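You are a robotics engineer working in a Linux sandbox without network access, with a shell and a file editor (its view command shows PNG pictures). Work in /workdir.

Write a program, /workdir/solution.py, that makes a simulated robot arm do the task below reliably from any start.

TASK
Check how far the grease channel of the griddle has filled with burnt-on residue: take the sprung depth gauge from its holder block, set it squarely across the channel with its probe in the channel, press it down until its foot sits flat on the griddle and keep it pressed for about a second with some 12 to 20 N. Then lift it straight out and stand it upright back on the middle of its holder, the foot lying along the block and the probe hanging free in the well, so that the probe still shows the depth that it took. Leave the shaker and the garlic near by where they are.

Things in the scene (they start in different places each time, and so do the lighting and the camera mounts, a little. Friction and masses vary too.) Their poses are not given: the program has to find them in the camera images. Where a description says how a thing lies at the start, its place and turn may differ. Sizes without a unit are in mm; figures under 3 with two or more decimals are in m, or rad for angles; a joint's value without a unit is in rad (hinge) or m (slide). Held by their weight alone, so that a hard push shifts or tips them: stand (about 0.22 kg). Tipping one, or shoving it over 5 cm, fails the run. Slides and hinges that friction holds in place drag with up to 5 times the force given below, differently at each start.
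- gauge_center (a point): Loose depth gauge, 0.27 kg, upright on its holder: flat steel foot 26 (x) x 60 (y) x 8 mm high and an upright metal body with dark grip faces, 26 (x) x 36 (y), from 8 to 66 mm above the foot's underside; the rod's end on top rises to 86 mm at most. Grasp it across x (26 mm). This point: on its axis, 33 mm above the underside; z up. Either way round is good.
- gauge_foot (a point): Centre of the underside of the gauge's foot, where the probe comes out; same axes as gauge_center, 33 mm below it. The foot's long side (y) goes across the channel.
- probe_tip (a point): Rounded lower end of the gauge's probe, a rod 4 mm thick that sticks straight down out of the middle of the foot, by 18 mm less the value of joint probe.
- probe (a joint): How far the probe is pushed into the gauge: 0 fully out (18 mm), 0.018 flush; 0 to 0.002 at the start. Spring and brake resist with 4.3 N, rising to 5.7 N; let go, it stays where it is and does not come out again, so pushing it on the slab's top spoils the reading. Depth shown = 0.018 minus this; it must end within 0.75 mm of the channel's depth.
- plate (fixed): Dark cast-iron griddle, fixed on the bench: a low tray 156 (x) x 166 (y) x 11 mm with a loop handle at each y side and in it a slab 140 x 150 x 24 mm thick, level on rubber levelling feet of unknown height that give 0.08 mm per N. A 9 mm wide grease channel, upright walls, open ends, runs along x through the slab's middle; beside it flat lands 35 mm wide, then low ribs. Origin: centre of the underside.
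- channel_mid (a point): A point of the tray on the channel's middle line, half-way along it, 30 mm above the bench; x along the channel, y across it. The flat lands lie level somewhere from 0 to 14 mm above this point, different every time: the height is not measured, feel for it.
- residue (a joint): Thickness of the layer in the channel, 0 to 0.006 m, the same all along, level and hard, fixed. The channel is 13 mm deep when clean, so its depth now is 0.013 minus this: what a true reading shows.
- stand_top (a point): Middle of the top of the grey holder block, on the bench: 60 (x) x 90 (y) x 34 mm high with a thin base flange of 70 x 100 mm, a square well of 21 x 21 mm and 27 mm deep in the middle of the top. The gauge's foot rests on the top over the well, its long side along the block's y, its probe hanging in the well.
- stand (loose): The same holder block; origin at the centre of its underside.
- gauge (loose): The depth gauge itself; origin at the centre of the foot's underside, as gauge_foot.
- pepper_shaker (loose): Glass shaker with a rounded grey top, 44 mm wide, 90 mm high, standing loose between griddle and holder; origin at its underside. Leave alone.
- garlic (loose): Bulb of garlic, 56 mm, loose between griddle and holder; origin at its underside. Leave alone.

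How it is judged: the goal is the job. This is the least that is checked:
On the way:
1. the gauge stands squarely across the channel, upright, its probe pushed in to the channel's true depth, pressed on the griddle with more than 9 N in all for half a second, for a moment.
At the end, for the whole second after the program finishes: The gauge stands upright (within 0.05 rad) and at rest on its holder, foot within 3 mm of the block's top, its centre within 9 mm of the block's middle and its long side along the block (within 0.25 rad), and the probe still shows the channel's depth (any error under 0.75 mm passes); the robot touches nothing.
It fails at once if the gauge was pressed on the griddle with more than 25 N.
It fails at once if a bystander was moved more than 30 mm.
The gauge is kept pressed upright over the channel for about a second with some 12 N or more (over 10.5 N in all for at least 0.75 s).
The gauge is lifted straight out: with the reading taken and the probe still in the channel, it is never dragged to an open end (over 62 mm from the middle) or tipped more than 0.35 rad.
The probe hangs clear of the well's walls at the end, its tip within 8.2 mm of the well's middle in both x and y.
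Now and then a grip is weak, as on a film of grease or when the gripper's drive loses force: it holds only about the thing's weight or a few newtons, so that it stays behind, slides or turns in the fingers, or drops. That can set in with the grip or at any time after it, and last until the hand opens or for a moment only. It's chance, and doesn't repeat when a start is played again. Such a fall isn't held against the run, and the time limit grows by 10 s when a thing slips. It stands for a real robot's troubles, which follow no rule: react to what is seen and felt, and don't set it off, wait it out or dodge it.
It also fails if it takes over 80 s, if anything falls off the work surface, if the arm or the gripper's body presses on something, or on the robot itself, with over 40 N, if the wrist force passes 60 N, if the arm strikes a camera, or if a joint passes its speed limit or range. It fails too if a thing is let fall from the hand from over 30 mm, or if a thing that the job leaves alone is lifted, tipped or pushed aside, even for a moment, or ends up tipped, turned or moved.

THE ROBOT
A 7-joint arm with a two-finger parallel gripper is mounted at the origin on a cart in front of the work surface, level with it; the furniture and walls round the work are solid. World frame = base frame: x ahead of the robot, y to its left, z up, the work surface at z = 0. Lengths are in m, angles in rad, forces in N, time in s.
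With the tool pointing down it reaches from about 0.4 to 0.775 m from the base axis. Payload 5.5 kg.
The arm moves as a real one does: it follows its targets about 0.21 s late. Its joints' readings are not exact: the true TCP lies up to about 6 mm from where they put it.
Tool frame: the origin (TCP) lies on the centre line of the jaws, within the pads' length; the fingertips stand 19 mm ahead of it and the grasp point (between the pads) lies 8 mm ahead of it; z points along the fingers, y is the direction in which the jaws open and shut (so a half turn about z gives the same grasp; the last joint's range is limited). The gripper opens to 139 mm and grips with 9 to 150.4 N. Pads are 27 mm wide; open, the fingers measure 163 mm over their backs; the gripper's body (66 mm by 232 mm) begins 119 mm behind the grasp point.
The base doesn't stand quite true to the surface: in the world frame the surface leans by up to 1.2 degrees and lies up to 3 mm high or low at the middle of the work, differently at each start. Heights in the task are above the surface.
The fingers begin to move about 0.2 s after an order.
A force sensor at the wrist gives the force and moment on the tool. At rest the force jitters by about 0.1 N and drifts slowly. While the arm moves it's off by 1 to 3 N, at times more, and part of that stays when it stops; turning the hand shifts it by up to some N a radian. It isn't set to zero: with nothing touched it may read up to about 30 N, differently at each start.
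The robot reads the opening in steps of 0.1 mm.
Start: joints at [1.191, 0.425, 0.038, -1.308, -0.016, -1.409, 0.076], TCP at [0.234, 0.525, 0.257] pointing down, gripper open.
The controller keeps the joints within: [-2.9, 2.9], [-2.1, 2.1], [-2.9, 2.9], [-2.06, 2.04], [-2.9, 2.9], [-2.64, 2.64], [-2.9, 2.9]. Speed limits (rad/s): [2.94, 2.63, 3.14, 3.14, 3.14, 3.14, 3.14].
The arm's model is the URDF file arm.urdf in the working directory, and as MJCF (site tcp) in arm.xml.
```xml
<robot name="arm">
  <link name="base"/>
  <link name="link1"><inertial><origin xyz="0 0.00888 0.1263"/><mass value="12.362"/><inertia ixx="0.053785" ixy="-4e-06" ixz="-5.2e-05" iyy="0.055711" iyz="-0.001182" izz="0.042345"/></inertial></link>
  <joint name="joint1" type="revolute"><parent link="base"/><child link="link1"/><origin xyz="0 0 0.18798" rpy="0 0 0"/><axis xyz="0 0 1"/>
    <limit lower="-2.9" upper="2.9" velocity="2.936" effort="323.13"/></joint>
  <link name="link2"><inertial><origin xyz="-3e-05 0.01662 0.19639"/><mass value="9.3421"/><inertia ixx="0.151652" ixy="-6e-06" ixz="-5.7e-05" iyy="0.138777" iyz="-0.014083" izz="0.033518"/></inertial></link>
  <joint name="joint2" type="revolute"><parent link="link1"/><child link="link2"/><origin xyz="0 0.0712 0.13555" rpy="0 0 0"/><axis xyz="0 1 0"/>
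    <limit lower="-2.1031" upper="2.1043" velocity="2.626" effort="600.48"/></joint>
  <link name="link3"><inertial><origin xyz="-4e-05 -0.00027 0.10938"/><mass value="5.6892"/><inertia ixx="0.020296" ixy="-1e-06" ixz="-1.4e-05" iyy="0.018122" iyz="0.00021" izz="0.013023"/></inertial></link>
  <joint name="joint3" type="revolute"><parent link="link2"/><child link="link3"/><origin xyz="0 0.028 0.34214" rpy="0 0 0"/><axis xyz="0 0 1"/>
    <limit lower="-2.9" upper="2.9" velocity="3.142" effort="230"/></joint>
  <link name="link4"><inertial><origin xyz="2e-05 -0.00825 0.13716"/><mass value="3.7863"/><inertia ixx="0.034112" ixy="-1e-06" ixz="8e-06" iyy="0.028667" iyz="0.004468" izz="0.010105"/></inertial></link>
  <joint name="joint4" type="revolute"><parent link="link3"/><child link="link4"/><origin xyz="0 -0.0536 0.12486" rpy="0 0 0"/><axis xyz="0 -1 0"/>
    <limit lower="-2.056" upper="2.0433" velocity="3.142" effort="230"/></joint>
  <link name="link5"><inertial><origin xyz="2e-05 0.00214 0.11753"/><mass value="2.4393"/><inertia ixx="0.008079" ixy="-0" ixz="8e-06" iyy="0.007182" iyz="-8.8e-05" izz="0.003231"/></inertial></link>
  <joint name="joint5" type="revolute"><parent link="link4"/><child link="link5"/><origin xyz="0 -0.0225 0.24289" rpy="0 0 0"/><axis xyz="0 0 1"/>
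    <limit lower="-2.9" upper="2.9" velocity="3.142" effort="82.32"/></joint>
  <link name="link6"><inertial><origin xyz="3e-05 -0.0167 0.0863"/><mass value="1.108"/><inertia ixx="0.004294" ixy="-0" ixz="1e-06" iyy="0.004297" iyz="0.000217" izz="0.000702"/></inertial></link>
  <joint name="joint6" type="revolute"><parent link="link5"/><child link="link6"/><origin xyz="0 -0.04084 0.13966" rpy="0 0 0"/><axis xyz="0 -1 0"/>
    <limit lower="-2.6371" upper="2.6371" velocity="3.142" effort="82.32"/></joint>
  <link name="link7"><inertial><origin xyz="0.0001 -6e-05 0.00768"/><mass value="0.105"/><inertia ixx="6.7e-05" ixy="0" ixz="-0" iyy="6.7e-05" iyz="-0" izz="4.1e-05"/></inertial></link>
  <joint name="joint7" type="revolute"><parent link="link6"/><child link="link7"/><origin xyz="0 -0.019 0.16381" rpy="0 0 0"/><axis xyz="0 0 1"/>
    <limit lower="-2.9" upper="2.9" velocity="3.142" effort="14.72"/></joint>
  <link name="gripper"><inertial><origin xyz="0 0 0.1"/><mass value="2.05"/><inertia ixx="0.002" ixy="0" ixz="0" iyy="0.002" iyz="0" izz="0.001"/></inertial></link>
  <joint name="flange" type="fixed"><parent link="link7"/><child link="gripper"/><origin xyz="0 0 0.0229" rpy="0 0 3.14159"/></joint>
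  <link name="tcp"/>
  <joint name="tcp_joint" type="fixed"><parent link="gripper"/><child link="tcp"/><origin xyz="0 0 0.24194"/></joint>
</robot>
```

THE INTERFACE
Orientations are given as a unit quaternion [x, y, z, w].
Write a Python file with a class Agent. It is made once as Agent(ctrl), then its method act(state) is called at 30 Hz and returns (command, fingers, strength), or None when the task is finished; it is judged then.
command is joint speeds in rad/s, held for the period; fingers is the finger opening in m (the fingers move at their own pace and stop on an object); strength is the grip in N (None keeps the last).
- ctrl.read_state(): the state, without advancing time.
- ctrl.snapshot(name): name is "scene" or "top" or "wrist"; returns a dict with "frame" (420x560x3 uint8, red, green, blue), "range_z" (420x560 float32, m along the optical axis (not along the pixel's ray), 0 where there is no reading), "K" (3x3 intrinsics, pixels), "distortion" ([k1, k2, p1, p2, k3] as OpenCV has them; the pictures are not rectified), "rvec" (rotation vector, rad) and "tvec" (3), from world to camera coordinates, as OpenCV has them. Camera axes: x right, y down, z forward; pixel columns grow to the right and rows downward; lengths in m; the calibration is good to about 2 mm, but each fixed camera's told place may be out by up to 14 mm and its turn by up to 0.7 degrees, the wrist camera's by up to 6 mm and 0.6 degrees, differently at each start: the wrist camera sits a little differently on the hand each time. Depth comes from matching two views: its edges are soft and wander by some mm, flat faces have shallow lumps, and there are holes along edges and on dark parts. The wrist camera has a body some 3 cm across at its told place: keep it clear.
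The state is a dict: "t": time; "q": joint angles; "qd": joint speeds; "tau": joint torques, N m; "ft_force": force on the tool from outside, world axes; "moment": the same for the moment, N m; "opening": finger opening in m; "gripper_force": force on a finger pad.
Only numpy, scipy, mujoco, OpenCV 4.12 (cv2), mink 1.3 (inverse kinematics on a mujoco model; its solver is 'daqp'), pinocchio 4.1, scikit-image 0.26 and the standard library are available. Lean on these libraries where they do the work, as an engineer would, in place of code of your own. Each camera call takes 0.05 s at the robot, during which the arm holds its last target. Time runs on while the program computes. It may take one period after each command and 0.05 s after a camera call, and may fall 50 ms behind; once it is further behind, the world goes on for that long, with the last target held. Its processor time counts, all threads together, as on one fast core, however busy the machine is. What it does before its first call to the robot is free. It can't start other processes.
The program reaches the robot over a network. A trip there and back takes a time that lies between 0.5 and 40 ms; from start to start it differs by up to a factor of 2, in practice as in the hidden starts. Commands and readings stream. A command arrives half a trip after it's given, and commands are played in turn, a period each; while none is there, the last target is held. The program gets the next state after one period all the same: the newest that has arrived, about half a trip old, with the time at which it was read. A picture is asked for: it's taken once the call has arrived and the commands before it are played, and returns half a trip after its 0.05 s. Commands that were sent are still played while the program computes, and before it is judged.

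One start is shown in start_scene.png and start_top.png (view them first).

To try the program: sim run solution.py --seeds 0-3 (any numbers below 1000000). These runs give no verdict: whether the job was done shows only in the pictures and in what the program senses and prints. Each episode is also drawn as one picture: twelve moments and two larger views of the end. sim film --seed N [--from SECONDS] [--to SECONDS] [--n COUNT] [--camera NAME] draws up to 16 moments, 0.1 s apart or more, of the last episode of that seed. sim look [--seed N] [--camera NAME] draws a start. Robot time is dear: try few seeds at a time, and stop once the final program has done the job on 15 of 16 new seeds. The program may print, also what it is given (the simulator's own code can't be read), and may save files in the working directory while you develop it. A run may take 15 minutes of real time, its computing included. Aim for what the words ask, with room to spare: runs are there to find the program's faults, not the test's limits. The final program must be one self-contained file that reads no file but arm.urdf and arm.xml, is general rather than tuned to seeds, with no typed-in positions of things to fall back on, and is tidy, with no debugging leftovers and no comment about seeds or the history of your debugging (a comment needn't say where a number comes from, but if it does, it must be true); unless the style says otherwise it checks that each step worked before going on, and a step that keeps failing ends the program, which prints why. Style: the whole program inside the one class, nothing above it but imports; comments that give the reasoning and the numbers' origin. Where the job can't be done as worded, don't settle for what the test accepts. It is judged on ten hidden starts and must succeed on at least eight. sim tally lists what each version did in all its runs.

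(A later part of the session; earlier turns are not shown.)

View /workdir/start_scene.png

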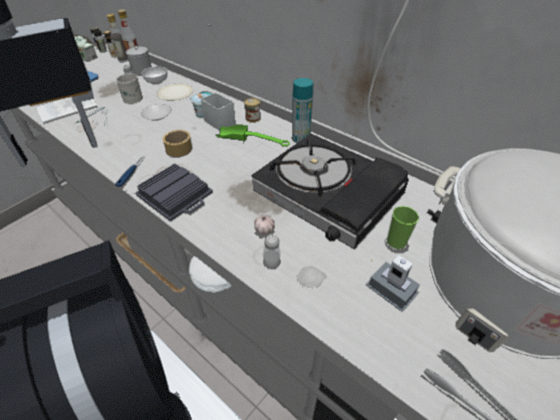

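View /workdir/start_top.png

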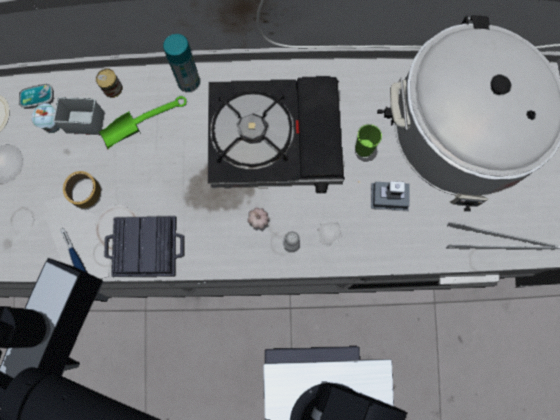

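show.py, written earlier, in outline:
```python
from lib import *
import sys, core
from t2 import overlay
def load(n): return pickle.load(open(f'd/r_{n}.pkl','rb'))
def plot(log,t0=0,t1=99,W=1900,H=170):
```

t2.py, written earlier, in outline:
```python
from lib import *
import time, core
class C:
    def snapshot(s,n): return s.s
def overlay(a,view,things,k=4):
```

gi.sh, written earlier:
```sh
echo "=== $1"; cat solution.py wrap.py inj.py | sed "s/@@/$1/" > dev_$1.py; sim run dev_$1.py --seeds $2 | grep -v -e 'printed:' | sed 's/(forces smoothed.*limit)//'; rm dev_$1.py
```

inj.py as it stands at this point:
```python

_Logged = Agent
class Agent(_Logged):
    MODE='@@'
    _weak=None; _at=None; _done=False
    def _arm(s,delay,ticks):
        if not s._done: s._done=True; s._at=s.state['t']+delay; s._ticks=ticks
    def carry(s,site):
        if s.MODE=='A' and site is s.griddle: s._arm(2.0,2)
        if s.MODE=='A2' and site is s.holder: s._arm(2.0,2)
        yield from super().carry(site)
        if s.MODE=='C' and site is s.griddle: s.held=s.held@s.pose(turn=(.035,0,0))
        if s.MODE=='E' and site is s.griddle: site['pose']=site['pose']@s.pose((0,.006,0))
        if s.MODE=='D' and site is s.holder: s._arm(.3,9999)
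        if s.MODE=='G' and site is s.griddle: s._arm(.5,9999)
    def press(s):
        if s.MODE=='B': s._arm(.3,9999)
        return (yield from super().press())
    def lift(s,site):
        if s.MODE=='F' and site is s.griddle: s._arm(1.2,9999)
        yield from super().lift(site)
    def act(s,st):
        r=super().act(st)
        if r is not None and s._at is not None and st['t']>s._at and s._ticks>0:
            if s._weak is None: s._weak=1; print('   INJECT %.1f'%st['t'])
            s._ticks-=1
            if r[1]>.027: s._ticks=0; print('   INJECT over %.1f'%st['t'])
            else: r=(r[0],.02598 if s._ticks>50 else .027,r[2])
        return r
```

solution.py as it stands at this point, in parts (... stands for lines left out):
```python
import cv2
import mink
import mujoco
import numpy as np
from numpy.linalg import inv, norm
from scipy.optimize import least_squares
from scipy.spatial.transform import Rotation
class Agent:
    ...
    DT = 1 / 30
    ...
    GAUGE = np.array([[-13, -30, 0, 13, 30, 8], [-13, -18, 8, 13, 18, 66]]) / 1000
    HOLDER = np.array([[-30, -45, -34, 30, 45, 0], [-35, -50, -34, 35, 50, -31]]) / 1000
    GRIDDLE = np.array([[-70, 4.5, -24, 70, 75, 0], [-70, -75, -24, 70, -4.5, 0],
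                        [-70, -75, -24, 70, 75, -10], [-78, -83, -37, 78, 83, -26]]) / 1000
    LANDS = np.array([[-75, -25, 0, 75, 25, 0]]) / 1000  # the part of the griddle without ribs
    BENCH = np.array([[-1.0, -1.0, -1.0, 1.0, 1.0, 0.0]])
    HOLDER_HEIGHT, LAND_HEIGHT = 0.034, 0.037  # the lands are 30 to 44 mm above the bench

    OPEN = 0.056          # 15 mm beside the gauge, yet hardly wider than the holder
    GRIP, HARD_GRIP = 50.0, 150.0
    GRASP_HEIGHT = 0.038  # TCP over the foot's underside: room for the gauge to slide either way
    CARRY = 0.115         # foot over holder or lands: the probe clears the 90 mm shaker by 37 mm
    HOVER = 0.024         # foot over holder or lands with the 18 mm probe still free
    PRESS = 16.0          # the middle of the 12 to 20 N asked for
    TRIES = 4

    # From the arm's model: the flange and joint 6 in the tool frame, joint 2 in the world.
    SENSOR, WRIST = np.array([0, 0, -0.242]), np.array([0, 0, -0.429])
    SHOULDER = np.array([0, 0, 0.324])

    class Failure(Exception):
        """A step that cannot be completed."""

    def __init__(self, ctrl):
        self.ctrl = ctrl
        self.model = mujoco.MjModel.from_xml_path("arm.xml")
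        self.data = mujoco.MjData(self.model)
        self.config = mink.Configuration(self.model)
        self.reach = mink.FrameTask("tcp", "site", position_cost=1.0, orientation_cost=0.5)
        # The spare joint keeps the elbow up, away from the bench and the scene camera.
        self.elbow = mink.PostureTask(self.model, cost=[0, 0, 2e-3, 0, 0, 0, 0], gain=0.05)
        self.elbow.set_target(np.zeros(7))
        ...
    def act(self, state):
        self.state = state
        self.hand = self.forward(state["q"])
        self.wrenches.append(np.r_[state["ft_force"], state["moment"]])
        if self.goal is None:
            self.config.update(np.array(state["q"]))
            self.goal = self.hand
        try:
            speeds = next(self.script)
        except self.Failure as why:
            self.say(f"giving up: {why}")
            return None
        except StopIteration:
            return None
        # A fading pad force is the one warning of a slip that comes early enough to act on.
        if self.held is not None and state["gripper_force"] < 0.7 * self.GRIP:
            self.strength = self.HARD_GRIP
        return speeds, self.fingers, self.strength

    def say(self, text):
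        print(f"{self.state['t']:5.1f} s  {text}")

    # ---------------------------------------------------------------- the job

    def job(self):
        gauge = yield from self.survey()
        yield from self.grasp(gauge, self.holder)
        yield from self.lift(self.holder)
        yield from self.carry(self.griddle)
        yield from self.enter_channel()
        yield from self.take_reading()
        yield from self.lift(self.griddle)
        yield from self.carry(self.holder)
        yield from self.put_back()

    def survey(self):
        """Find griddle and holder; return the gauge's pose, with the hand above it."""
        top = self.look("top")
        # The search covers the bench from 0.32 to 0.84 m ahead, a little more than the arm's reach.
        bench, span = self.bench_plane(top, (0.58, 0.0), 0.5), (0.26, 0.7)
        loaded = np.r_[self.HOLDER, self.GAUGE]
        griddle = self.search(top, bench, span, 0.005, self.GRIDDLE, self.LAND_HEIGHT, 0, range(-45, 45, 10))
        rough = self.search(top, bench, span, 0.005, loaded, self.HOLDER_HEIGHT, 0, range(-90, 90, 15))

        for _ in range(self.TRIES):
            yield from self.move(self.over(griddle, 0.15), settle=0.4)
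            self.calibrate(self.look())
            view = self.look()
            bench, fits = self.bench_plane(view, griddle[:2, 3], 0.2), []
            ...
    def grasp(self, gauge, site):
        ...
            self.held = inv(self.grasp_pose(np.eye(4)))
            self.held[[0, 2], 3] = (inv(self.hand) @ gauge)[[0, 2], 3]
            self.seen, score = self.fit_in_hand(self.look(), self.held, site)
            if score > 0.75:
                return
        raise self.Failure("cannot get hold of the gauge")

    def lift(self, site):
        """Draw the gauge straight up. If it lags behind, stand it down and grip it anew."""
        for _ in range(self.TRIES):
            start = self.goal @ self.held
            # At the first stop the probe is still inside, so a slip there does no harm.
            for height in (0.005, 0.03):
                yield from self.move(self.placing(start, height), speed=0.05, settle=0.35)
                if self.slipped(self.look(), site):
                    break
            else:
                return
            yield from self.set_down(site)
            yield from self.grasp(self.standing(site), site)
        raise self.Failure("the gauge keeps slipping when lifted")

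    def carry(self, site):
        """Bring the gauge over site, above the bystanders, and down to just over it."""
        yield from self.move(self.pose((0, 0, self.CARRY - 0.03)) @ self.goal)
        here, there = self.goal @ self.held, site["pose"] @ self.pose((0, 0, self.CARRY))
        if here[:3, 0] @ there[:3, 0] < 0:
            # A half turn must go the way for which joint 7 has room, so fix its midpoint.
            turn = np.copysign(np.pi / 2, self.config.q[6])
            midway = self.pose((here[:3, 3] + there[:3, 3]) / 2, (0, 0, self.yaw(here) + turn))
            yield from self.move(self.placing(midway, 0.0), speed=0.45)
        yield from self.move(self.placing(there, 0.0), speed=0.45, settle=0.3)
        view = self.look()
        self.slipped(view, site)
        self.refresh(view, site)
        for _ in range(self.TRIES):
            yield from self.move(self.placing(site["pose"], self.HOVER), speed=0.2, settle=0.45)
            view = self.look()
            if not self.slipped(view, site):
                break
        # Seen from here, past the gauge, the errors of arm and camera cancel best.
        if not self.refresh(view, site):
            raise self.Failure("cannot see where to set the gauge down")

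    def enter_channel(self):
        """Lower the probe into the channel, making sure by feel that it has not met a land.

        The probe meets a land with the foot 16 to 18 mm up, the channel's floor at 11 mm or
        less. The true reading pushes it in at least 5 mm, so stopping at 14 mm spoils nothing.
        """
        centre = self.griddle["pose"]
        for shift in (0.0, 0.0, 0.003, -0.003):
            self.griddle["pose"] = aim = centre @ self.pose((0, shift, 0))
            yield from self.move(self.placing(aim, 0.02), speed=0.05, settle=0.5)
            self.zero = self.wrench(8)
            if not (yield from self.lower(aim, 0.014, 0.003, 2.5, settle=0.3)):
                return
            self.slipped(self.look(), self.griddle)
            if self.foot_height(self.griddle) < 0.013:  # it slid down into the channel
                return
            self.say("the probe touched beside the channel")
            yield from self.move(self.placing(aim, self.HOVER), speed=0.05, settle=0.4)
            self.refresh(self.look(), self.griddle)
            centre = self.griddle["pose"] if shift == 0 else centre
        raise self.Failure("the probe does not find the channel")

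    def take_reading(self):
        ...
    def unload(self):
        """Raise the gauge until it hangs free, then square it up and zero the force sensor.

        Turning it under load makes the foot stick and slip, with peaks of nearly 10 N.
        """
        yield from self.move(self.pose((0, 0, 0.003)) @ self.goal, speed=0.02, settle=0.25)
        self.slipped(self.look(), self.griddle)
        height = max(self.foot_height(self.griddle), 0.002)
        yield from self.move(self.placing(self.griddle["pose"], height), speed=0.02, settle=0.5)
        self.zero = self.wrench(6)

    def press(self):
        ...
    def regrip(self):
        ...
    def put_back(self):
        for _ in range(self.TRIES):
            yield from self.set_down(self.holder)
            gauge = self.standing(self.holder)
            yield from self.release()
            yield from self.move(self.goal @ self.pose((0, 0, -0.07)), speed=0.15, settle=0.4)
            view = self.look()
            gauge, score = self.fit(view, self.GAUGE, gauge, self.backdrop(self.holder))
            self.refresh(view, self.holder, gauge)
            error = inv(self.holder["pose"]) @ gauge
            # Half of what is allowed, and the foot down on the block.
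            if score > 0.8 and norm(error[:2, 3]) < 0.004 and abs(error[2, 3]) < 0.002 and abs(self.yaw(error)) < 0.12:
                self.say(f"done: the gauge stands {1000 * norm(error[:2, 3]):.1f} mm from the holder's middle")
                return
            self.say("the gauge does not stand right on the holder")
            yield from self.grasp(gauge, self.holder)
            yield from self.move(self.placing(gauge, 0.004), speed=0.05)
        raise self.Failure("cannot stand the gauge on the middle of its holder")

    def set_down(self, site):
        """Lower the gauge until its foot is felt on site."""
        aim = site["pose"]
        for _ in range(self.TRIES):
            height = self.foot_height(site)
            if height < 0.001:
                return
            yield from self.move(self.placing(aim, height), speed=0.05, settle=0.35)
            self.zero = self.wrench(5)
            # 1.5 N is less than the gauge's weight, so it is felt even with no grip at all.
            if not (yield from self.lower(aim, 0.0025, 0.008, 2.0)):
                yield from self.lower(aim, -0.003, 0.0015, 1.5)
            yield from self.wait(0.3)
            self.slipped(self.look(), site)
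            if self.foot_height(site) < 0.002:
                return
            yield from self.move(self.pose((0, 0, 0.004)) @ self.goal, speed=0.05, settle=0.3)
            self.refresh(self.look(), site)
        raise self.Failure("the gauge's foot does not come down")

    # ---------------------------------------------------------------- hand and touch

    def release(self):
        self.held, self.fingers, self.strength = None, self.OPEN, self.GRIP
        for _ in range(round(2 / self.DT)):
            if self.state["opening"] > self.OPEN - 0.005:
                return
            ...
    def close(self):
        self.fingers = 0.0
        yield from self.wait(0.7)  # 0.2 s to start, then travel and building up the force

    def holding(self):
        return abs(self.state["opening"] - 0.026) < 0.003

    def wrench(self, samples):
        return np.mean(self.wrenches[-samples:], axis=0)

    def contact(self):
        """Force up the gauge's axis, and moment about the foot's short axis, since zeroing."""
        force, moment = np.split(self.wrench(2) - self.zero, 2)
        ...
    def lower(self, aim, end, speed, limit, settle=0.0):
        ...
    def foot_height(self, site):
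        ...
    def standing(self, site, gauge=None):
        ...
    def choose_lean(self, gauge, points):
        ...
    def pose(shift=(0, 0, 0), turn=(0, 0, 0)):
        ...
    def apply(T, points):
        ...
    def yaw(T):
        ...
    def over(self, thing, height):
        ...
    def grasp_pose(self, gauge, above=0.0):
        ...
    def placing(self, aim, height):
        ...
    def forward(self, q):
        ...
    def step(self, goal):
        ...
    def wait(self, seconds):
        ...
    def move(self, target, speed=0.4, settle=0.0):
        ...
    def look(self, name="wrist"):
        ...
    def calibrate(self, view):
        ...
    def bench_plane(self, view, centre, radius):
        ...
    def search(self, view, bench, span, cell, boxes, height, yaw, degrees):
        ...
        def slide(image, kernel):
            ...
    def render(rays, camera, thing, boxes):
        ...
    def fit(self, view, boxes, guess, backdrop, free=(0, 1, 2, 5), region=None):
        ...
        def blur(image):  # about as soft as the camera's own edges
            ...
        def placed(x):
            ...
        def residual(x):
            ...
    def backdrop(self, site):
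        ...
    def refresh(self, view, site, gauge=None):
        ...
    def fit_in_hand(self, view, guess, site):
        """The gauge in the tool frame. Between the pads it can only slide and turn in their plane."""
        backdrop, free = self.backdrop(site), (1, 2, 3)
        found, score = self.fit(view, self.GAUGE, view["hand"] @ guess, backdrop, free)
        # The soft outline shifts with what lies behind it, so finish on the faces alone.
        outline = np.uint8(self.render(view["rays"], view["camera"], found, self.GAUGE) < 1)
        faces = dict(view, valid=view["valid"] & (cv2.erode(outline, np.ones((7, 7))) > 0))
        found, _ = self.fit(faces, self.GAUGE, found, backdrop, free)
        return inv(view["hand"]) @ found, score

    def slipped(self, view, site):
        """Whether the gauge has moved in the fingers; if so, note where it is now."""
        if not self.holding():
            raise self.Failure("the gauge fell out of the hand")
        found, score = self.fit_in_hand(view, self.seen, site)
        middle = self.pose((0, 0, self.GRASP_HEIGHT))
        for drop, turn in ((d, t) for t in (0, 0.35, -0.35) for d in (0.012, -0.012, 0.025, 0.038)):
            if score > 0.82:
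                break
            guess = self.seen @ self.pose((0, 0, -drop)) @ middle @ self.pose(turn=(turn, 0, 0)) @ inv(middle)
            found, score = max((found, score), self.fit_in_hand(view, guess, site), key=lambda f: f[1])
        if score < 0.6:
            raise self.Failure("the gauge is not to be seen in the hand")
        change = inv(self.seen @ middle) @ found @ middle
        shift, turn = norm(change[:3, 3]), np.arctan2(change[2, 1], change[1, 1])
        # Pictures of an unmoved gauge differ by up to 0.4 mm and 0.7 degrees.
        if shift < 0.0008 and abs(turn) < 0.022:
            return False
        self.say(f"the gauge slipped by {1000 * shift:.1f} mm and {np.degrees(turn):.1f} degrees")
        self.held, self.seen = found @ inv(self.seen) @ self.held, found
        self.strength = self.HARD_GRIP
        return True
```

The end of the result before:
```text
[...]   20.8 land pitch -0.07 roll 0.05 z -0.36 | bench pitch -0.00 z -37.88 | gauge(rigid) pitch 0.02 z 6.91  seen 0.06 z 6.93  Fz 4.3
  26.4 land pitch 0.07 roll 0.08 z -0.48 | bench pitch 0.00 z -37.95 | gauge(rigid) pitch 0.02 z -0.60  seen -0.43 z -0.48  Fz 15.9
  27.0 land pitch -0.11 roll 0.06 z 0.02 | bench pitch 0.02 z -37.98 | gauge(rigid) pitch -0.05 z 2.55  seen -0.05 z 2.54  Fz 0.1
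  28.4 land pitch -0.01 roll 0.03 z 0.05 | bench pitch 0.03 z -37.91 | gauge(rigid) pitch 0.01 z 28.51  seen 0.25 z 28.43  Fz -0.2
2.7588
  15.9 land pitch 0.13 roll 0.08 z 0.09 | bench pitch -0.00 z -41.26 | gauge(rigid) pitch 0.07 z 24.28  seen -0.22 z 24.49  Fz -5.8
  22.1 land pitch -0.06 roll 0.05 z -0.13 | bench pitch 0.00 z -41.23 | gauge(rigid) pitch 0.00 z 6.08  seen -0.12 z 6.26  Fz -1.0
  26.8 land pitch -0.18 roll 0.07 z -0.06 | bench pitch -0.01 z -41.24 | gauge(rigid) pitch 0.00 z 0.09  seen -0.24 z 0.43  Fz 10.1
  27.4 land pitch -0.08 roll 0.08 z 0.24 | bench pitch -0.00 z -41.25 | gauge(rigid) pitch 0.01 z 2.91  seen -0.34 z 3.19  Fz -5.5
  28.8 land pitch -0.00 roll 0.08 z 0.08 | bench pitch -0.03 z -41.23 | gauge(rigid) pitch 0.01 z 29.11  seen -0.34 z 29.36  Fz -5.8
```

```bash
cd /workdir; cat > t8.py <<'E'
from show import *
import solution,sys
from t2 import C
from numpy.linalg import inv,norm
for n in ('5.9914','5.4151','0.6329','2.7588'):
    log,V=load(n); c=C(); a=solution.Agent(c); print(n); ref=None; R=[]
    a.mount=inv(V[1]['hand'])@cam(V[1]['shot']); a.mount_error=-(inv(V[2]['hand'])@V[2]['camera']-a.mount)[1,3]
    for w in V:
        f=[f for f in w['fits'] if len(f[1])==2 and f[1][0,0]==-.013]
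        if w['held'] is None or not f: continue
        c.s=w['shot']; a.state=w['st']; v=a.look(); T=f[-1][0]
        if ref is None: ref=w['held']
        sil=(a.render(v['rays'],v['camera'],T,a.GAUGE)<1).astype(np.uint8); o=[]
        for k in (7,9,11,13,15):
            v2=dict(v); v2['valid']=v['valid']&(cv2.erode(sil,np.ones((k,k)))>0)
            T2,s=a.fit(v2,a.GAUGE,T,[(T@a.pose((0,0,-.02)),a.BENCH)],free=(1,2,3)); o.append(np.degrees((inv(v['hand']@ref)@T2)[2,1]))
        R.append(o)
        if n=='5.9914': print('  %.1f'%w['t'],np.round(o,2))
    print(' mean',np.mean(R,0).round(2),'sd',np.std(R[3:],0).round(2))
E
python t8.py
cat >> inj.py <<'E'
    def _touch(s,y,h0):
        aim=s.griddle['pose']@s.pose((0,y,0))
        yield from s.move(s.placing(s.goal@s.held,.024-s.foot_height(s.griddle)),speed=.05)
        yield from s.move(s.placing(aim,.024),speed=.05)
        yield from s.move(s.placing(aim,h0),speed=.05,settle=.6)
        s.zero=s.wrench(8); rec=[]
        for v in s.lower(aim,-.002,.0007,1.3):
            rec.append((s.foot_height(s.griddle)*1e3,s.contact()[0])); yield v
        yield from s.move(s.placing(aim,.024),speed=.05)
        return rec[-1][0]
    def enter_channel(s):
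        if s.MODE[0]=='V':
            s._a=yield from s._touch(.012,.019)
            yield from s.move(s.placing(s.griddle['pose'],.024),speed=.05)
        yield from super().enter_channel()
    def take_reading(s):
        if s.MODE[0]=='V':
            yield from s.lower(s.griddle['pose'],.0115,.003,1.3)
            s.zero=s.wrench(8)
            yield from s.lower(s.griddle['pose'],.002,.0007,1.3); s._b=s.foot_height(s.griddle)*1e3
            h=s.held
            if s.MODE=='VC':
                yield from s.move(s.pose((0,0,.002))@s.goal); s.held=h@s.pose(turn=(.021,0,0)); yield from s.move(s.placing(s.griddle['pose'],s._b/1e3+.002),settle=.5)
        yield from super().take_reading()
        if s.MODE[0]=='V':
            s.held=h; d=s._a-s._b
            c=yield from s._touch(.012,d/1e3+.002)
            print('   VERIFY ext0 %.2f depth by touch %.2f ext after %.2f error %.2f'%(s._a,d,c,c-d)); raise s.Failure('test over')
E
bash gi.sh V 101-102; bash gi.sh VC 102
```

```text
5.9914
  8.6 [-0.38 -0.06  0.13  0.12  0.03]
  9.2 [-0.46 -0.05  0.24  0.25  0.23]
  10.5 [-0.56 -0.37 -0.15 -0.15 -0.21]
  13.8 [-1.23 -1.2  -1.27 -1.36 -1.46]
  15.2 [-1.94 -1.09 -1.12 -1.17 -1.28]
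  20.9 [-1.01 -0.95 -0.98 -1.04 -1.13]
  21.6 [-1.38 -1.44 -1.27 -1.27 -1.32]
  28.9 [-1.06 -1.39 -1.14 -1.17 -1.25]
  29.5 [-1.29 -1.37 -1.26 -1.27 -1.31]
  30.9 [-1.01 -1.1  -0.93 -0.95 -0.99]
  34.2 [-2.2  -1.28 -1.33 -1.46 -1.6 ]
  35.6 [-1.93 -1.12 -1.12 -1.17 -1.23]
  41.1 [-1.15 -1.16 -1.27 -1.27 -1.32]
 mean [-1.2  -0.97 -0.88 -0.92 -0.99] sd [0.42 0.15 0.13 0.14 0.16]
5.4151
 mean [-0.8  -0.58 -0.5  -0.54 -0.63] sd [0.21 0.18 0.15 0.17 0.19]
0.6329
 mean [-0.44 -0.47 -0.56 -0.65 -0.72] sd [0.08 0.08 0.08 0.1  0.11]
2.7588
 mean [-0.33 -0.3  -0.37 -0.5  -0.62] sd [0.14 0.12 0.12 0.12 0.13]
=== V
seed 101: ran (43.97 s, 1.08 s of it while the program computed)
  peaks : {'wrist_N': 12.75, 'joint_speed': 0.37}
     35.3 s  pressed flat with 15.4 N
       press: probe h 9.2 foot h -0.8 end h -1.4  Fmax 15.4 t>12 1.6 roll -0.08/-0.12 turned -0.00 deg Fy -0.2
       VERIFY ext0 17.52 depth by touch 7.49 ext after 7.53 error 0.04
     42.6 s  giving up: test over
    log r_5.4151 min score 0.93
seed 102: ran (45.52 s, 1.13 s of it while the program computed)
  peaks : {'wrist_N': 13.18, 'joint_speed': 0.3}
       gf low at 11.99 25.256989002227783
       gf back at 12.06 150.00227451324463
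     14.5 s  the gauge slipped by 3.0 mm and 1.8 degrees
     37.2 s  pressed flat with 15.8 N
       press: probe h 7.4 foot h 0.1 end h -0.0  Fmax 15.9 t>12 1.4 roll -0.08/-0.22 turned 0.00 deg Fy -0.6
       VERIFY ext0 18.17 depth by touch 10.29 ext after 10.47 error 0.19
     44.2 s  giving up: test over
    log r_5.0846 min score 0.96
seed 101 drawn, picture: /workdir/pics/film_33_101.png
seed 102 drawn, picture: /workdir/pics/film_33_102.png
2 run
=== VC
seed 102: ran (47.75 s, 0.77 s of it while the program computed)
  peaks : {'wrist_N': 13.24, 'joint_speed': 0.3}
       refresh 7.4 True [-1.6 -1.1 -0.4] 0.92
     39.4 s  pressed flat with 15.7 N
       press: probe h 6.9 foot h 0.2 end h -0.3  Fmax 15.9 t>12 1.6 roll 0.11/0.24 turned -0.00 deg Fy -1.1
       VERIFY ext0 18.03 depth by touch 10.25 ext after 10.38 error 0.13
     46.4 s  giving up: test over
    log r_5.0846 min score 0.96
seed 102 drawn, picture: /workdir/pics/film_34_102.png
1 run
```

```bash
cd /workdir; python - <<'E'
s=open('solution.py').read()
s=s.replace("np.ones((7, 7))","np.ones((11, 11))")
s=s.replace("""differ by up to 0.4 mm and 0.7 degrees.
        if shift < 0.0008 and abs(turn) < 0.022:""","""scatter by about 0.2 mm and 0.2 degrees.
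        if shift < 0.0008 and abs(turn) < 0.014:""")
open('solution.py','w').write(s)
E
sed -i 's/.02598 if/.026005 if/' inj.py; bash gi.sh B 101; bash gi.sh G 104
```

```text
=== B
seed 101: ran (58.01 s, 1.16 s of it while the program computed)
  peaks : {'wrist_N': 12.81, 'joint_speed': 0.37}
       INJECT 19.8
       gf low at 20.18 9.748427420854568
       press: probe h 9.2 foot h 9.2 end h -4.0  Fmax 5.7 t>12 0.0 roll 0.08/0.02 turned 0.00 deg Fy 0.1
     27.2 s  the gauge slipped by 10.8 mm and 9.2 degrees
     27.2 s  the press did not hold
       INJECT over 27.2
       gf back at 27.75 150.01354694366455
     28.7 s  the gauge slipped by 0.8 mm and -0.1 degrees
       press: probe h 4.1 foot h -0.7 end h -1.4  Fmax 14.4 t>12 0.9 roll -0.10/0.12 turned 0.00 deg Fy -0.2
     35.7 s  the foot stands on one end
     42.1 s  pressed flat with 15.5 N
       press: probe h -0.3 foot h -0.9 end h -1.5  Fmax 15.5 t>12 1.6 roll 0.00/0.02 turned 0.00 deg Fy -0.2
     56.6 s  done: the gauge stands 1.0 mm from the holder's middle
    log r_5.4151 min score 0.93
seed 101 drawn, picture: /workdir/pics/film_35_101.png
1 run
=== G
seed 104: ran (43.99 s, 1.02 s of it while the program computed)
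  peaks : {'wrist_N': 12.45, 'joint_speed': 0.42}
       INJECT 15.5
       gf low at 15.81 4.149812087416649
     15.9 s  the gauge slipped by 20.8 mm and -0.5 degrees
       press: probe h -0.7 foot h -0.8 end h -4.0  Fmax 8.0 t>12 0.0 roll 0.02/-0.02 turned -0.51 deg Fy 0.1
     19.2 s  the gauge slipped by 3.2 mm and 0.7 degrees
     19.2 s  the press did not hold
       gf back at 19.21 2.2253096848726273
       INJECT over 19.2
     27.8 s  pressed flat with 15.2 N
       press: probe h -0.2 foot h -0.8 end h -1.5  Fmax 15.3 t>12 1.7 roll 0.06/-0.01 turned -0.00 deg Fy -1.9
       refresh 33.2 True [1.8 1.3 0.3] 0.98
     42.6 s  done: the gauge stands 1.4 mm from the holder's middle
    log r_0.9814 min score 0.92
seed 104 drawn, picture: /workdir/pics/film_36_104.png
1 run
```

```bash
cd /workdir; sed -i 's/HOVER = 0.024 /HOVER = 0.022 /; s/self.placing(aim, 0.02), speed=0.05, settle=0.5/self.placing(aim, self.HOVER), speed=0.05, settle=0.4/' solution.py
sed -i 's/.026005 if/.02601 if/' inj.py; bash gi.sh D 105; bash gi.sh F 106; bash gi.sh A2 107
```

```text
=== D
seed 105: ran (42.63 s, 1.04 s of it while the program computed)
  peaks : {'wrist_N': 13.16, 'joint_speed': 0.39}
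     27.1 s  pressed flat with 15.2 N
       press: probe h 4.9 foot h -0.5 end h -1.1  Fmax 15.3 t>12 1.6 roll 0.03/-0.07 turned -0.00 deg Fy -1.5
       INJECT 33.9
       gf low at 34.23 13.555460125207901
       gf back at 39.50 5.745517686009407
       INJECT over 39.5
       refresh 41.2 True [-2.1  0.5 -0.1] 0.98
     41.2 s  done: the gauge stands 2.6 mm from the holder's middle
    log r_2.0997 min score 0.93
seed 105 drawn, picture: /workdir/pics/film_37_105.png
1 run
=== F
seed 106: ran (42.51 s, 1.05 s of it while the program computed)
  peaks : {'wrist_N': 13.14, 'joint_speed': 0.39}
     27.2 s  pressed flat with 15.3 N
       press: probe h 5.6 foot h -0.0 end h -0.7  Fmax 15.3 t>12 1.7 roll 0.06/-0.10 turned -0.00 deg Fy -0.5
       INJECT 28.4
       gf low at 28.77 13.41526597738266
       refresh 33.7 True [ 1.7 -1.3  0.6] 0.96
       gf back at 39.38 1.044969353824854
       INJECT over 39.4
     41.1 s  done: the gauge stands 1.4 mm from the holder's middle
    log r_0.5058 min score 0.93
seed 106 drawn, picture: /workdir/pics/film_38_106.png
1 run
=== A2
seed 107: ran (42.78 s, 1.11 s of it while the program computed)
  peaks : {'wrist_N': 12.87, 'joint_speed': 0.38}
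     27.5 s  pressed flat with 15.3 N
       press: probe h 5.1 foot h 0.2 end h -0.4  Fmax 15.4 t>12 1.7 roll -0.02/-0.10 turned -0.00 deg Fy -1.9
       INJECT 31.5
       gf low at 31.73 11.687172800302505
       gf back at 31.82 150.0138759613037
     32.9 s  the gauge slipped by 25.7 mm and 0.3 degrees
     41.3 s  done: the gauge stands 0.9 mm from the holder's middle
    log r_-0.7434 min score 0.91
seed 107 drawn, picture: /workdir/pics/film_39_107.png
1 run
```

```bash
cd /workdir; sed -i 's/.02601 if/.0263 if/; s/s._arm(1.2,9999)/s._arm(0.9,9999)/' inj.py; bash gi.sh D 105; bash gi.sh F 106
```

```text
=== D
seed 105: ran (53.09 s, 1.07 s of it while the program computed)
  peaks : {'wrist_N': 13.01, 'joint_speed': 0.39}
     27.2 s  pressed flat with 15.2 N
       press: probe h 4.9 foot h -0.5 end h -1.2  Fmax 15.2 t>12 1.6 roll 0.01/-0.09 turned 0.00 deg Fy -1.2
       INJECT 34.0
       gf low at 34.37 2.7491843327879906
     34.7 s  the gauge slipped by 24.1 mm and 0.8 degrees
       gf back at 34.73 0.0
       INJECT over 34.7
     36.5 s  the gauge does not stand right on the holder
     40.9 s  the gauge does not stand right on the holder
     45.1 s  the gauge does not stand right on the holder
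     49.3 s  the gauge does not stand right on the holder
       gf low at 51.48 16.085961163043976
     51.8 s  giving up: cannot stand the gauge on the middle of its holder
    log r_2.0997 min score 0.93
seed 105 drawn, picture: /workdir/pics/film_40_105.png
1 run
=== F
seed 106: ran (33.98 s, 1.36 s of it while the program computed)
  peaks : {'wrist_N': 13.21, 'joint_speed': 0.39}
     27.4 s  pressed flat with 15.4 N
       press: probe h 5.4 foot h -0.1 end h -0.7  Fmax 15.5 t>12 1.7 roll -0.03/-0.14 turned -0.00 deg Fy -1.2
       INJECT 28.3
       gf low at 28.65 12.37535297870636
     32.5 s  giving up: the gauge is not to be seen in the hand
    log r_0.5058 min score 0.00
seed 106 drawn, picture: /workdir/pics/film_41_106.png
1 run
```

```bash
cd /workdir; python - <<'E'
from show import *
from numpy.linalg import inv
log,V=load('2.0997'); a=views(V,33,60)
for w in V:
  if w['t']>33: print('%.1f'%w['t'],[(len(f[1]),(f[0][:3,3]*1e3).round(1),round(np.degrees(np.arctan2(f[0][1,0],f[0][0,0])),1),round(f[2],2)) for f in w['fits']])
log,V=load('0.5058'); b=plot(log,26,34); c=np.hstack([v['shot']['frame'][...,::-1] for v in V[-3:]])
cv2.imwrite('m.png',np.vstack([a[:632],b,np.pad(c,((0,0),(0,220),(0,0)))]))
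E
```

View /workdir/m.png

```text
33.7 [(2, array([457.2, -57. ,  67.3]), np.float64(-9.4), np.float64(0.94)), (2, array([457.3, -56.4,  66.2]), np.float64(-9.4), np.float64(0.93)), (2, array([457.9, -57.1,  42.9]), np.float64(-5.9), np.float64(0.97))]
34.7 [(2, array([459.2, -52.3,  42.8]), np.float64(-5.9), np.float64(0.92)), (2, array([459.2, -51.7,  42.7]), np.float64(-5.9), np.float64(0.94))]
36.5 [(2, array([458.8, -51.4,  43.1]), np.float64(-6.2), np.float64(0.97)), (2, array([456.5, -56.6,  43.2]), np.float64(-8.1), np.float64(0.99))]
38.1 [(2, array([456.8, -56.9,  42.7]), np.float64(-7.8), np.float64(0.96)), (2, array([458.5, -52.2,  42.8]), np.float64(-4.1), np.float64(0.95))]
38.9 [(2, array([459.3, -52.4,  43.3]), np.float64(-6.2), np.float64(0.93)), (2, array([459.3, -52.1,  42.7]), np.float64(-6.2), np.float64(0.92))]
40.9 [(2, array([458.9, -50.3,  42.9]), np.float64(-6.2), np.float64(0.96)), (2, array([457. , -56.3,  43. ]), np.float64(-8.0), np.float64(0.99))]
42.3 [(2, array([456.9, -56.7,  42.7]), np.float64(-7.5), np.float64(0.96)), (2, array([458.7, -50.9,  42.7]), np.float64(-4.3), np.float64(0.95))]
43.1 [(2, array([459.4, -51.6,  43.3]), np.float64(-6.2), np.float64(0.93)), (2, array([459.4, -51.2,  42.7]), np.float64(-6.2), np.float64(0.92))]
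45.1 [(2, array([459.5, -49.3,  42.8]), np.float64(-6.4), np.float64(0.96)), (2, array([456.8, -56.1,  43. ]), np.float64(-7.4), np.float64(0.98))]
46.5 [(2, array([456.9, -56.7,  42.7]), np.float64(-7.7), np.float64(0.96)), (2, array([459.2, -50.5,  42.8]), np.float64(-4.0), np.float64(0.95))]
47.3 [(2, array([460. , -50.9,  43.3]), np.float64(-6.4), np.float64(0.94)), (2, array([460. , -50.5,  42.8]), np.float64(-6.4), np.float64(0.93))]
49.3 [(2, array([459.6, -48.3,  42.8]), np.float64(-6.3), np.float64(0.95)), (2, array([456.7, -56.1,  43.1]), np.float64(-8.2), np.float64(0.99))]
50.7 [(2, array([456.8, -56.8,  42.7]), np.float64(-7.7), np.float64(0.96)), (2, array([459.4, -49.3,  42.7]), np.float64(-4.9), np.float64(0.94))]
51.5 [(2, array([460. , -49.7,  43.3]), np.float64(-6.3), np.float64(0.93)), (2, array([460.1, -49.4,  42.7]), np.float64(-6.3), np.float64(0.93))]
```

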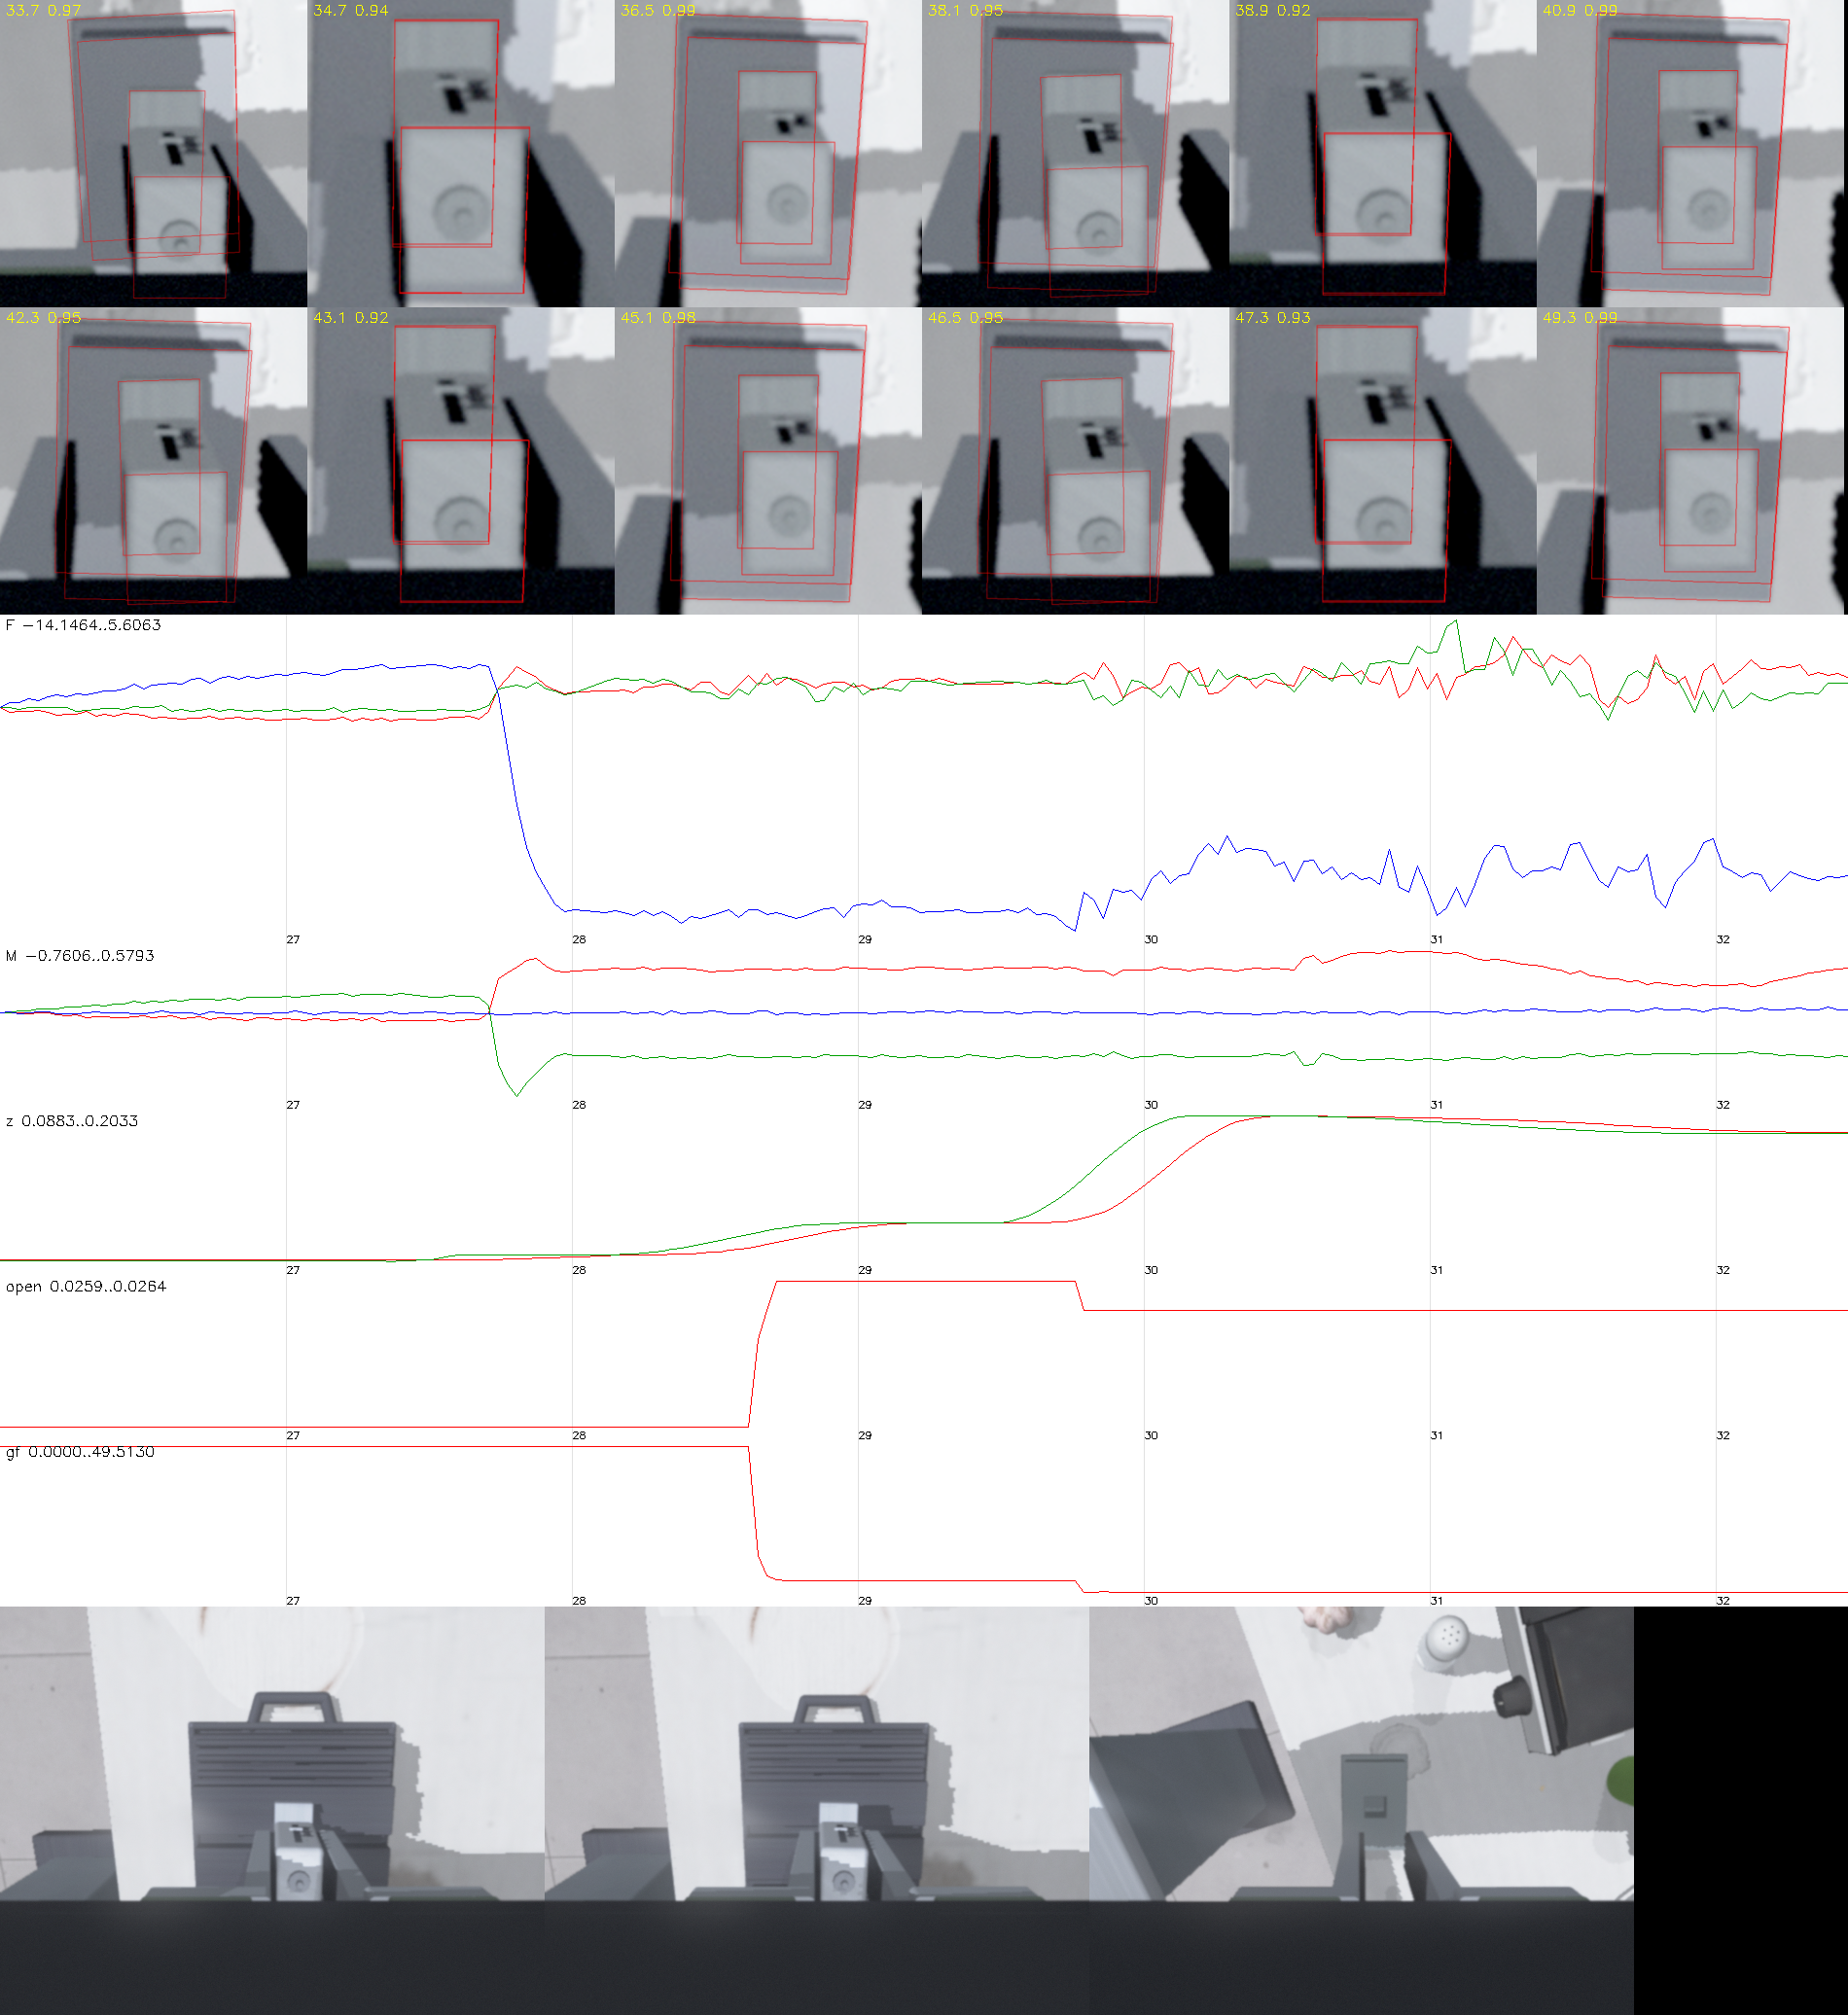

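```bash
cd /workdir; head -10 ed1.py > ed2.py; cat >> ed2.py <<'E'
rep('''        """A step that cannot be completed."""
''','''        """A step that cannot be completed."""

    class Dropped(Failure):
        """The gauge is no longer in the hand."""
''')
rep('''        # A fading pad force is the one warning of a slip that comes early enough to act on.
        if self.held is not None and state["gripper_force"] < 0.7 * self.GRIP:''','''        if self.held is not None and self.weak():''')
sub('job','''
    def job(self):
        gauge = yield from self.survey()
        yield from self.grasp(gauge, self.holder)
        yield from self.lift(self.holder)
        try:
            yield from self.carry(self.griddle)
            yield from self.enter_channel()
        except self.Dropped:
            yield from self.recover(self.griddle)
            yield from self.unload()
        yield from self.take_reading()
        yield from self.lift(self.griddle)
        try:
            yield from self.carry(self.holder)
        except self.Dropped:
            yield from self.recover(self.holder)
            yield from self.raise_clear()
        yield from self.put_back()
''')
sub('lift','''
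    def lift(self, site):
        """Draw the gauge straight up. If the grip proves weak, stand it down and grip it anew."""
        for _ in range(self.TRIES):
            start = self.goal @ self.held
            try:
                # At the first stop the probe is still inside, so a slip there does no harm.
                for height, speed in ((0.005, 0.02), (0.03, 0.05), (self.CARRY, 0.15)):
                    yield from self.move(self.placing(start, height), speed, settle=0.3)
                    if self.slipped(self.look(), site) or self.weak():
                        break
                else:
                    return
                self.say("renewing the grip")
                yield from self.set_down(site)
                yield from self.grasp(self.standing(site), site)
            except self.Dropped:
                yield from self.recover(site)
        raise self.Failure("the gauge keeps slipping when lifted")

    def recover(self, site):
        """Pick up a dropped gauge, if it has come to stand with its probe in the well or channel."""
        self.say("the gauge fell out of the hand")
        yield from self.release()
        if (inv(site["pose"]) @ self.goal)[2, 3] < 0.11:  # rise straight, it may be between the fingers
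            yield from self.move(self.pose((0, 0, 0.05)) @ self.goal, speed=0.15)
        yield from self.move(self.grasp_pose(site["pose"], 0.09), speed=0.15, settle=0.4)
        gauge, score = self.fit(self.look(), self.GAUGE, site["pose"], self.backdrop(site))
        _, across, height = (inv(site["pose"]) @ gauge)[:3, 3]
        # Anywhere else it has landed on its probe, which does not come out again.
        if score < 0.8 or abs(height) > 0.003 or abs(across) > (0.0035 if site is self.griddle else 0.01):
            raise self.Failure("the gauge was dropped where it cannot give a true reading")
        yield from self.grasp(gauge, site)
''')
sub('carry','''
    def carry(self, site):
        """Bring the lifted gauge over site, above the bystanders, and down to just over it."""
        here, there = self.goal @ self.held, site["pose"] @ self.pose((0, 0, self.CARRY))
        if here[:3, 0] @ there[:3, 0] < 0:
            # A half turn must go the way for which joint 7 has room, so fix its midpoint.
            turn = np.copysign(np.pi / 2, self.config.q[6])
            midway = self.pose((here[:3, 3] + there[:3, 3]) / 2, (0, 0, self.yaw(here) + turn))
            yield from self.move(self.placing(midway, 0.0), speed=0.45)
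        yield from self.move(self.placing(there, 0.0), speed=0.45, settle=0.3)
        view = self.look()
        self.slipped(view, site)
        self.refresh(view, site)
        yield from self.hover(site)

    def hover(self, site):
        for _ in range(self.TRIES):
            yield from self.move(self.placing(site["pose"], self.HOVER), speed=0.15, settle=0.45)
            view = self.look()
            if not self.slipped(view, site) or self.foot_height(site) < self.HOVER - 0.004:
                break
        # Seen from here, past the gauge, the errors of arm and camera cancel best.
        if not self.refresh(view, site):
            raise self.Failure("cannot see where to set the gauge down")
''')
rep('''            yield from self.move(self.placing(gauge, 0.004), speed=0.05)
        raise self.Failure("cannot stand the gauge on the middle of its holder")
''','''            yield from self.raise_clear()
        raise self.Failure("cannot stand the gauge on the middle of its holder")

    def raise_clear(self):
        """Take the foot just off its support, with the probe still inside."""
        yield from self.move(self.pose((0, 0, 0.004)) @ self.goal, speed=0.02, settle=0.35)
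''')
rep('''        yield from self.move(self.pose((0, 0, 0.003)) @ self.goal, speed=0.02, settle=0.25)
''','''        yield from self.raise_clear()
''')
sub('set_down','''
    def set_down(self, site):
        """Lower the gauge until its foot is felt on site."""
        if self.foot_height(site) > self.HOVER + 0.004:
            yield from self.hover(site)
        for _ in range(self.TRIES):
            aim, height = site["pose"], self.foot_height(site)
            if height < 0.001:
                return
            yield from self.move(self.placing(aim, height), speed=0.05, settle=0.35)
            self.zero = self.wrench(5)
            # The limits are under the gauge's weight, so they are felt even with no grip at all.
            if not (yield from self.lower(aim, 0.0025, 0.003 if site is self.griddle else 0.008, 2.0)):
                yield from self.lower(aim, -0.003, 0.0015, 1.5)
            yield from self.wait(0.3)
            self.slipped(self.look(), site)
            if self.foot_height(site) < 0.002:
                return
            yield from self.raise_clear()
            self.refresh(self.look(), site)
        raise self.Failure("the gauge's foot does not come down")
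''')
rep('''    def wrench(self, samples):''','''    def weak(self):
        """Whether the pad force has faded: the one warning that can come before a slip."""
        return self.state["gripper_force"] < 0.7 * self.GRIP

    def wrench(self, samples):''')
rep('raise self.Failure("the gauge fell out of the hand")','raise self.Dropped("the gauge fell out of the hand")')
rep('raise self.Failure("the gauge is not to be seen in the hand")','raise self.Dropped("the gauge is not to be seen in the hand")')
open('solution.py','w').write(s)
E
head -11 ed2.py | tail -4; python ed2.py; sed -n '/def hover/,/def take_reading/p' solution.py
```

```text
    global s
    assert s.count(a)==1,(a,s.count(a)); s=s.replace(a,b)

rep('''        """A step that cannot be completed."""
    def hover(self, site):
        for _ in range(self.TRIES):
            yield from self.move(self.placing(site["pose"], self.HOVER), speed=0.15, settle=0.45)
            view = self.look()
            if not self.slipped(view, site) or self.foot_height(site) < self.HOVER - 0.004:
                break
        # Seen from here, past the gauge, the errors of arm and camera cancel best.
        if not self.refresh(view, site):
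            raise self.Failure("cannot see where to set the gauge down")

    def enter_channel(self):
        """Lower the probe into the channel, making sure by feel that it has not met a land.

        The probe meets a land with the foot 16 to 18 mm up, the channel's floor at 11 mm or
        less. The true reading pushes it in at least 5 mm, so stopping at 14 mm spoils nothing.
        """
        centre = self.griddle["pose"]
        for shift in (0.0, 0.0, 0.003, -0.003):
            self.griddle["pose"] = aim = centre @ self.pose((0, shift, 0))
            yield from self.move(self.placing(aim, self.HOVER), speed=0.05, settle=0.4)
            self.zero = self.wrench(8)
            if not (yield from self.lower(aim, 0.014, 0.003, 2.5, settle=0.3)):
                return
            self.slipped(self.look(), self.griddle)
            if self.foot_height(self.griddle) < 0.013:  # it slid down into the channel
                return
            self.say("the probe touched beside the channel")
            yield from self.move(self.placing(aim, self.HOVER), speed=0.05, settle=0.4)
            self.refresh(self.look(), self.griddle)
            centre = self.griddle["pose"] if shift == 0 else centre
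        raise self.Failure("the probe does not find the channel")

    def take_reading(self):
```

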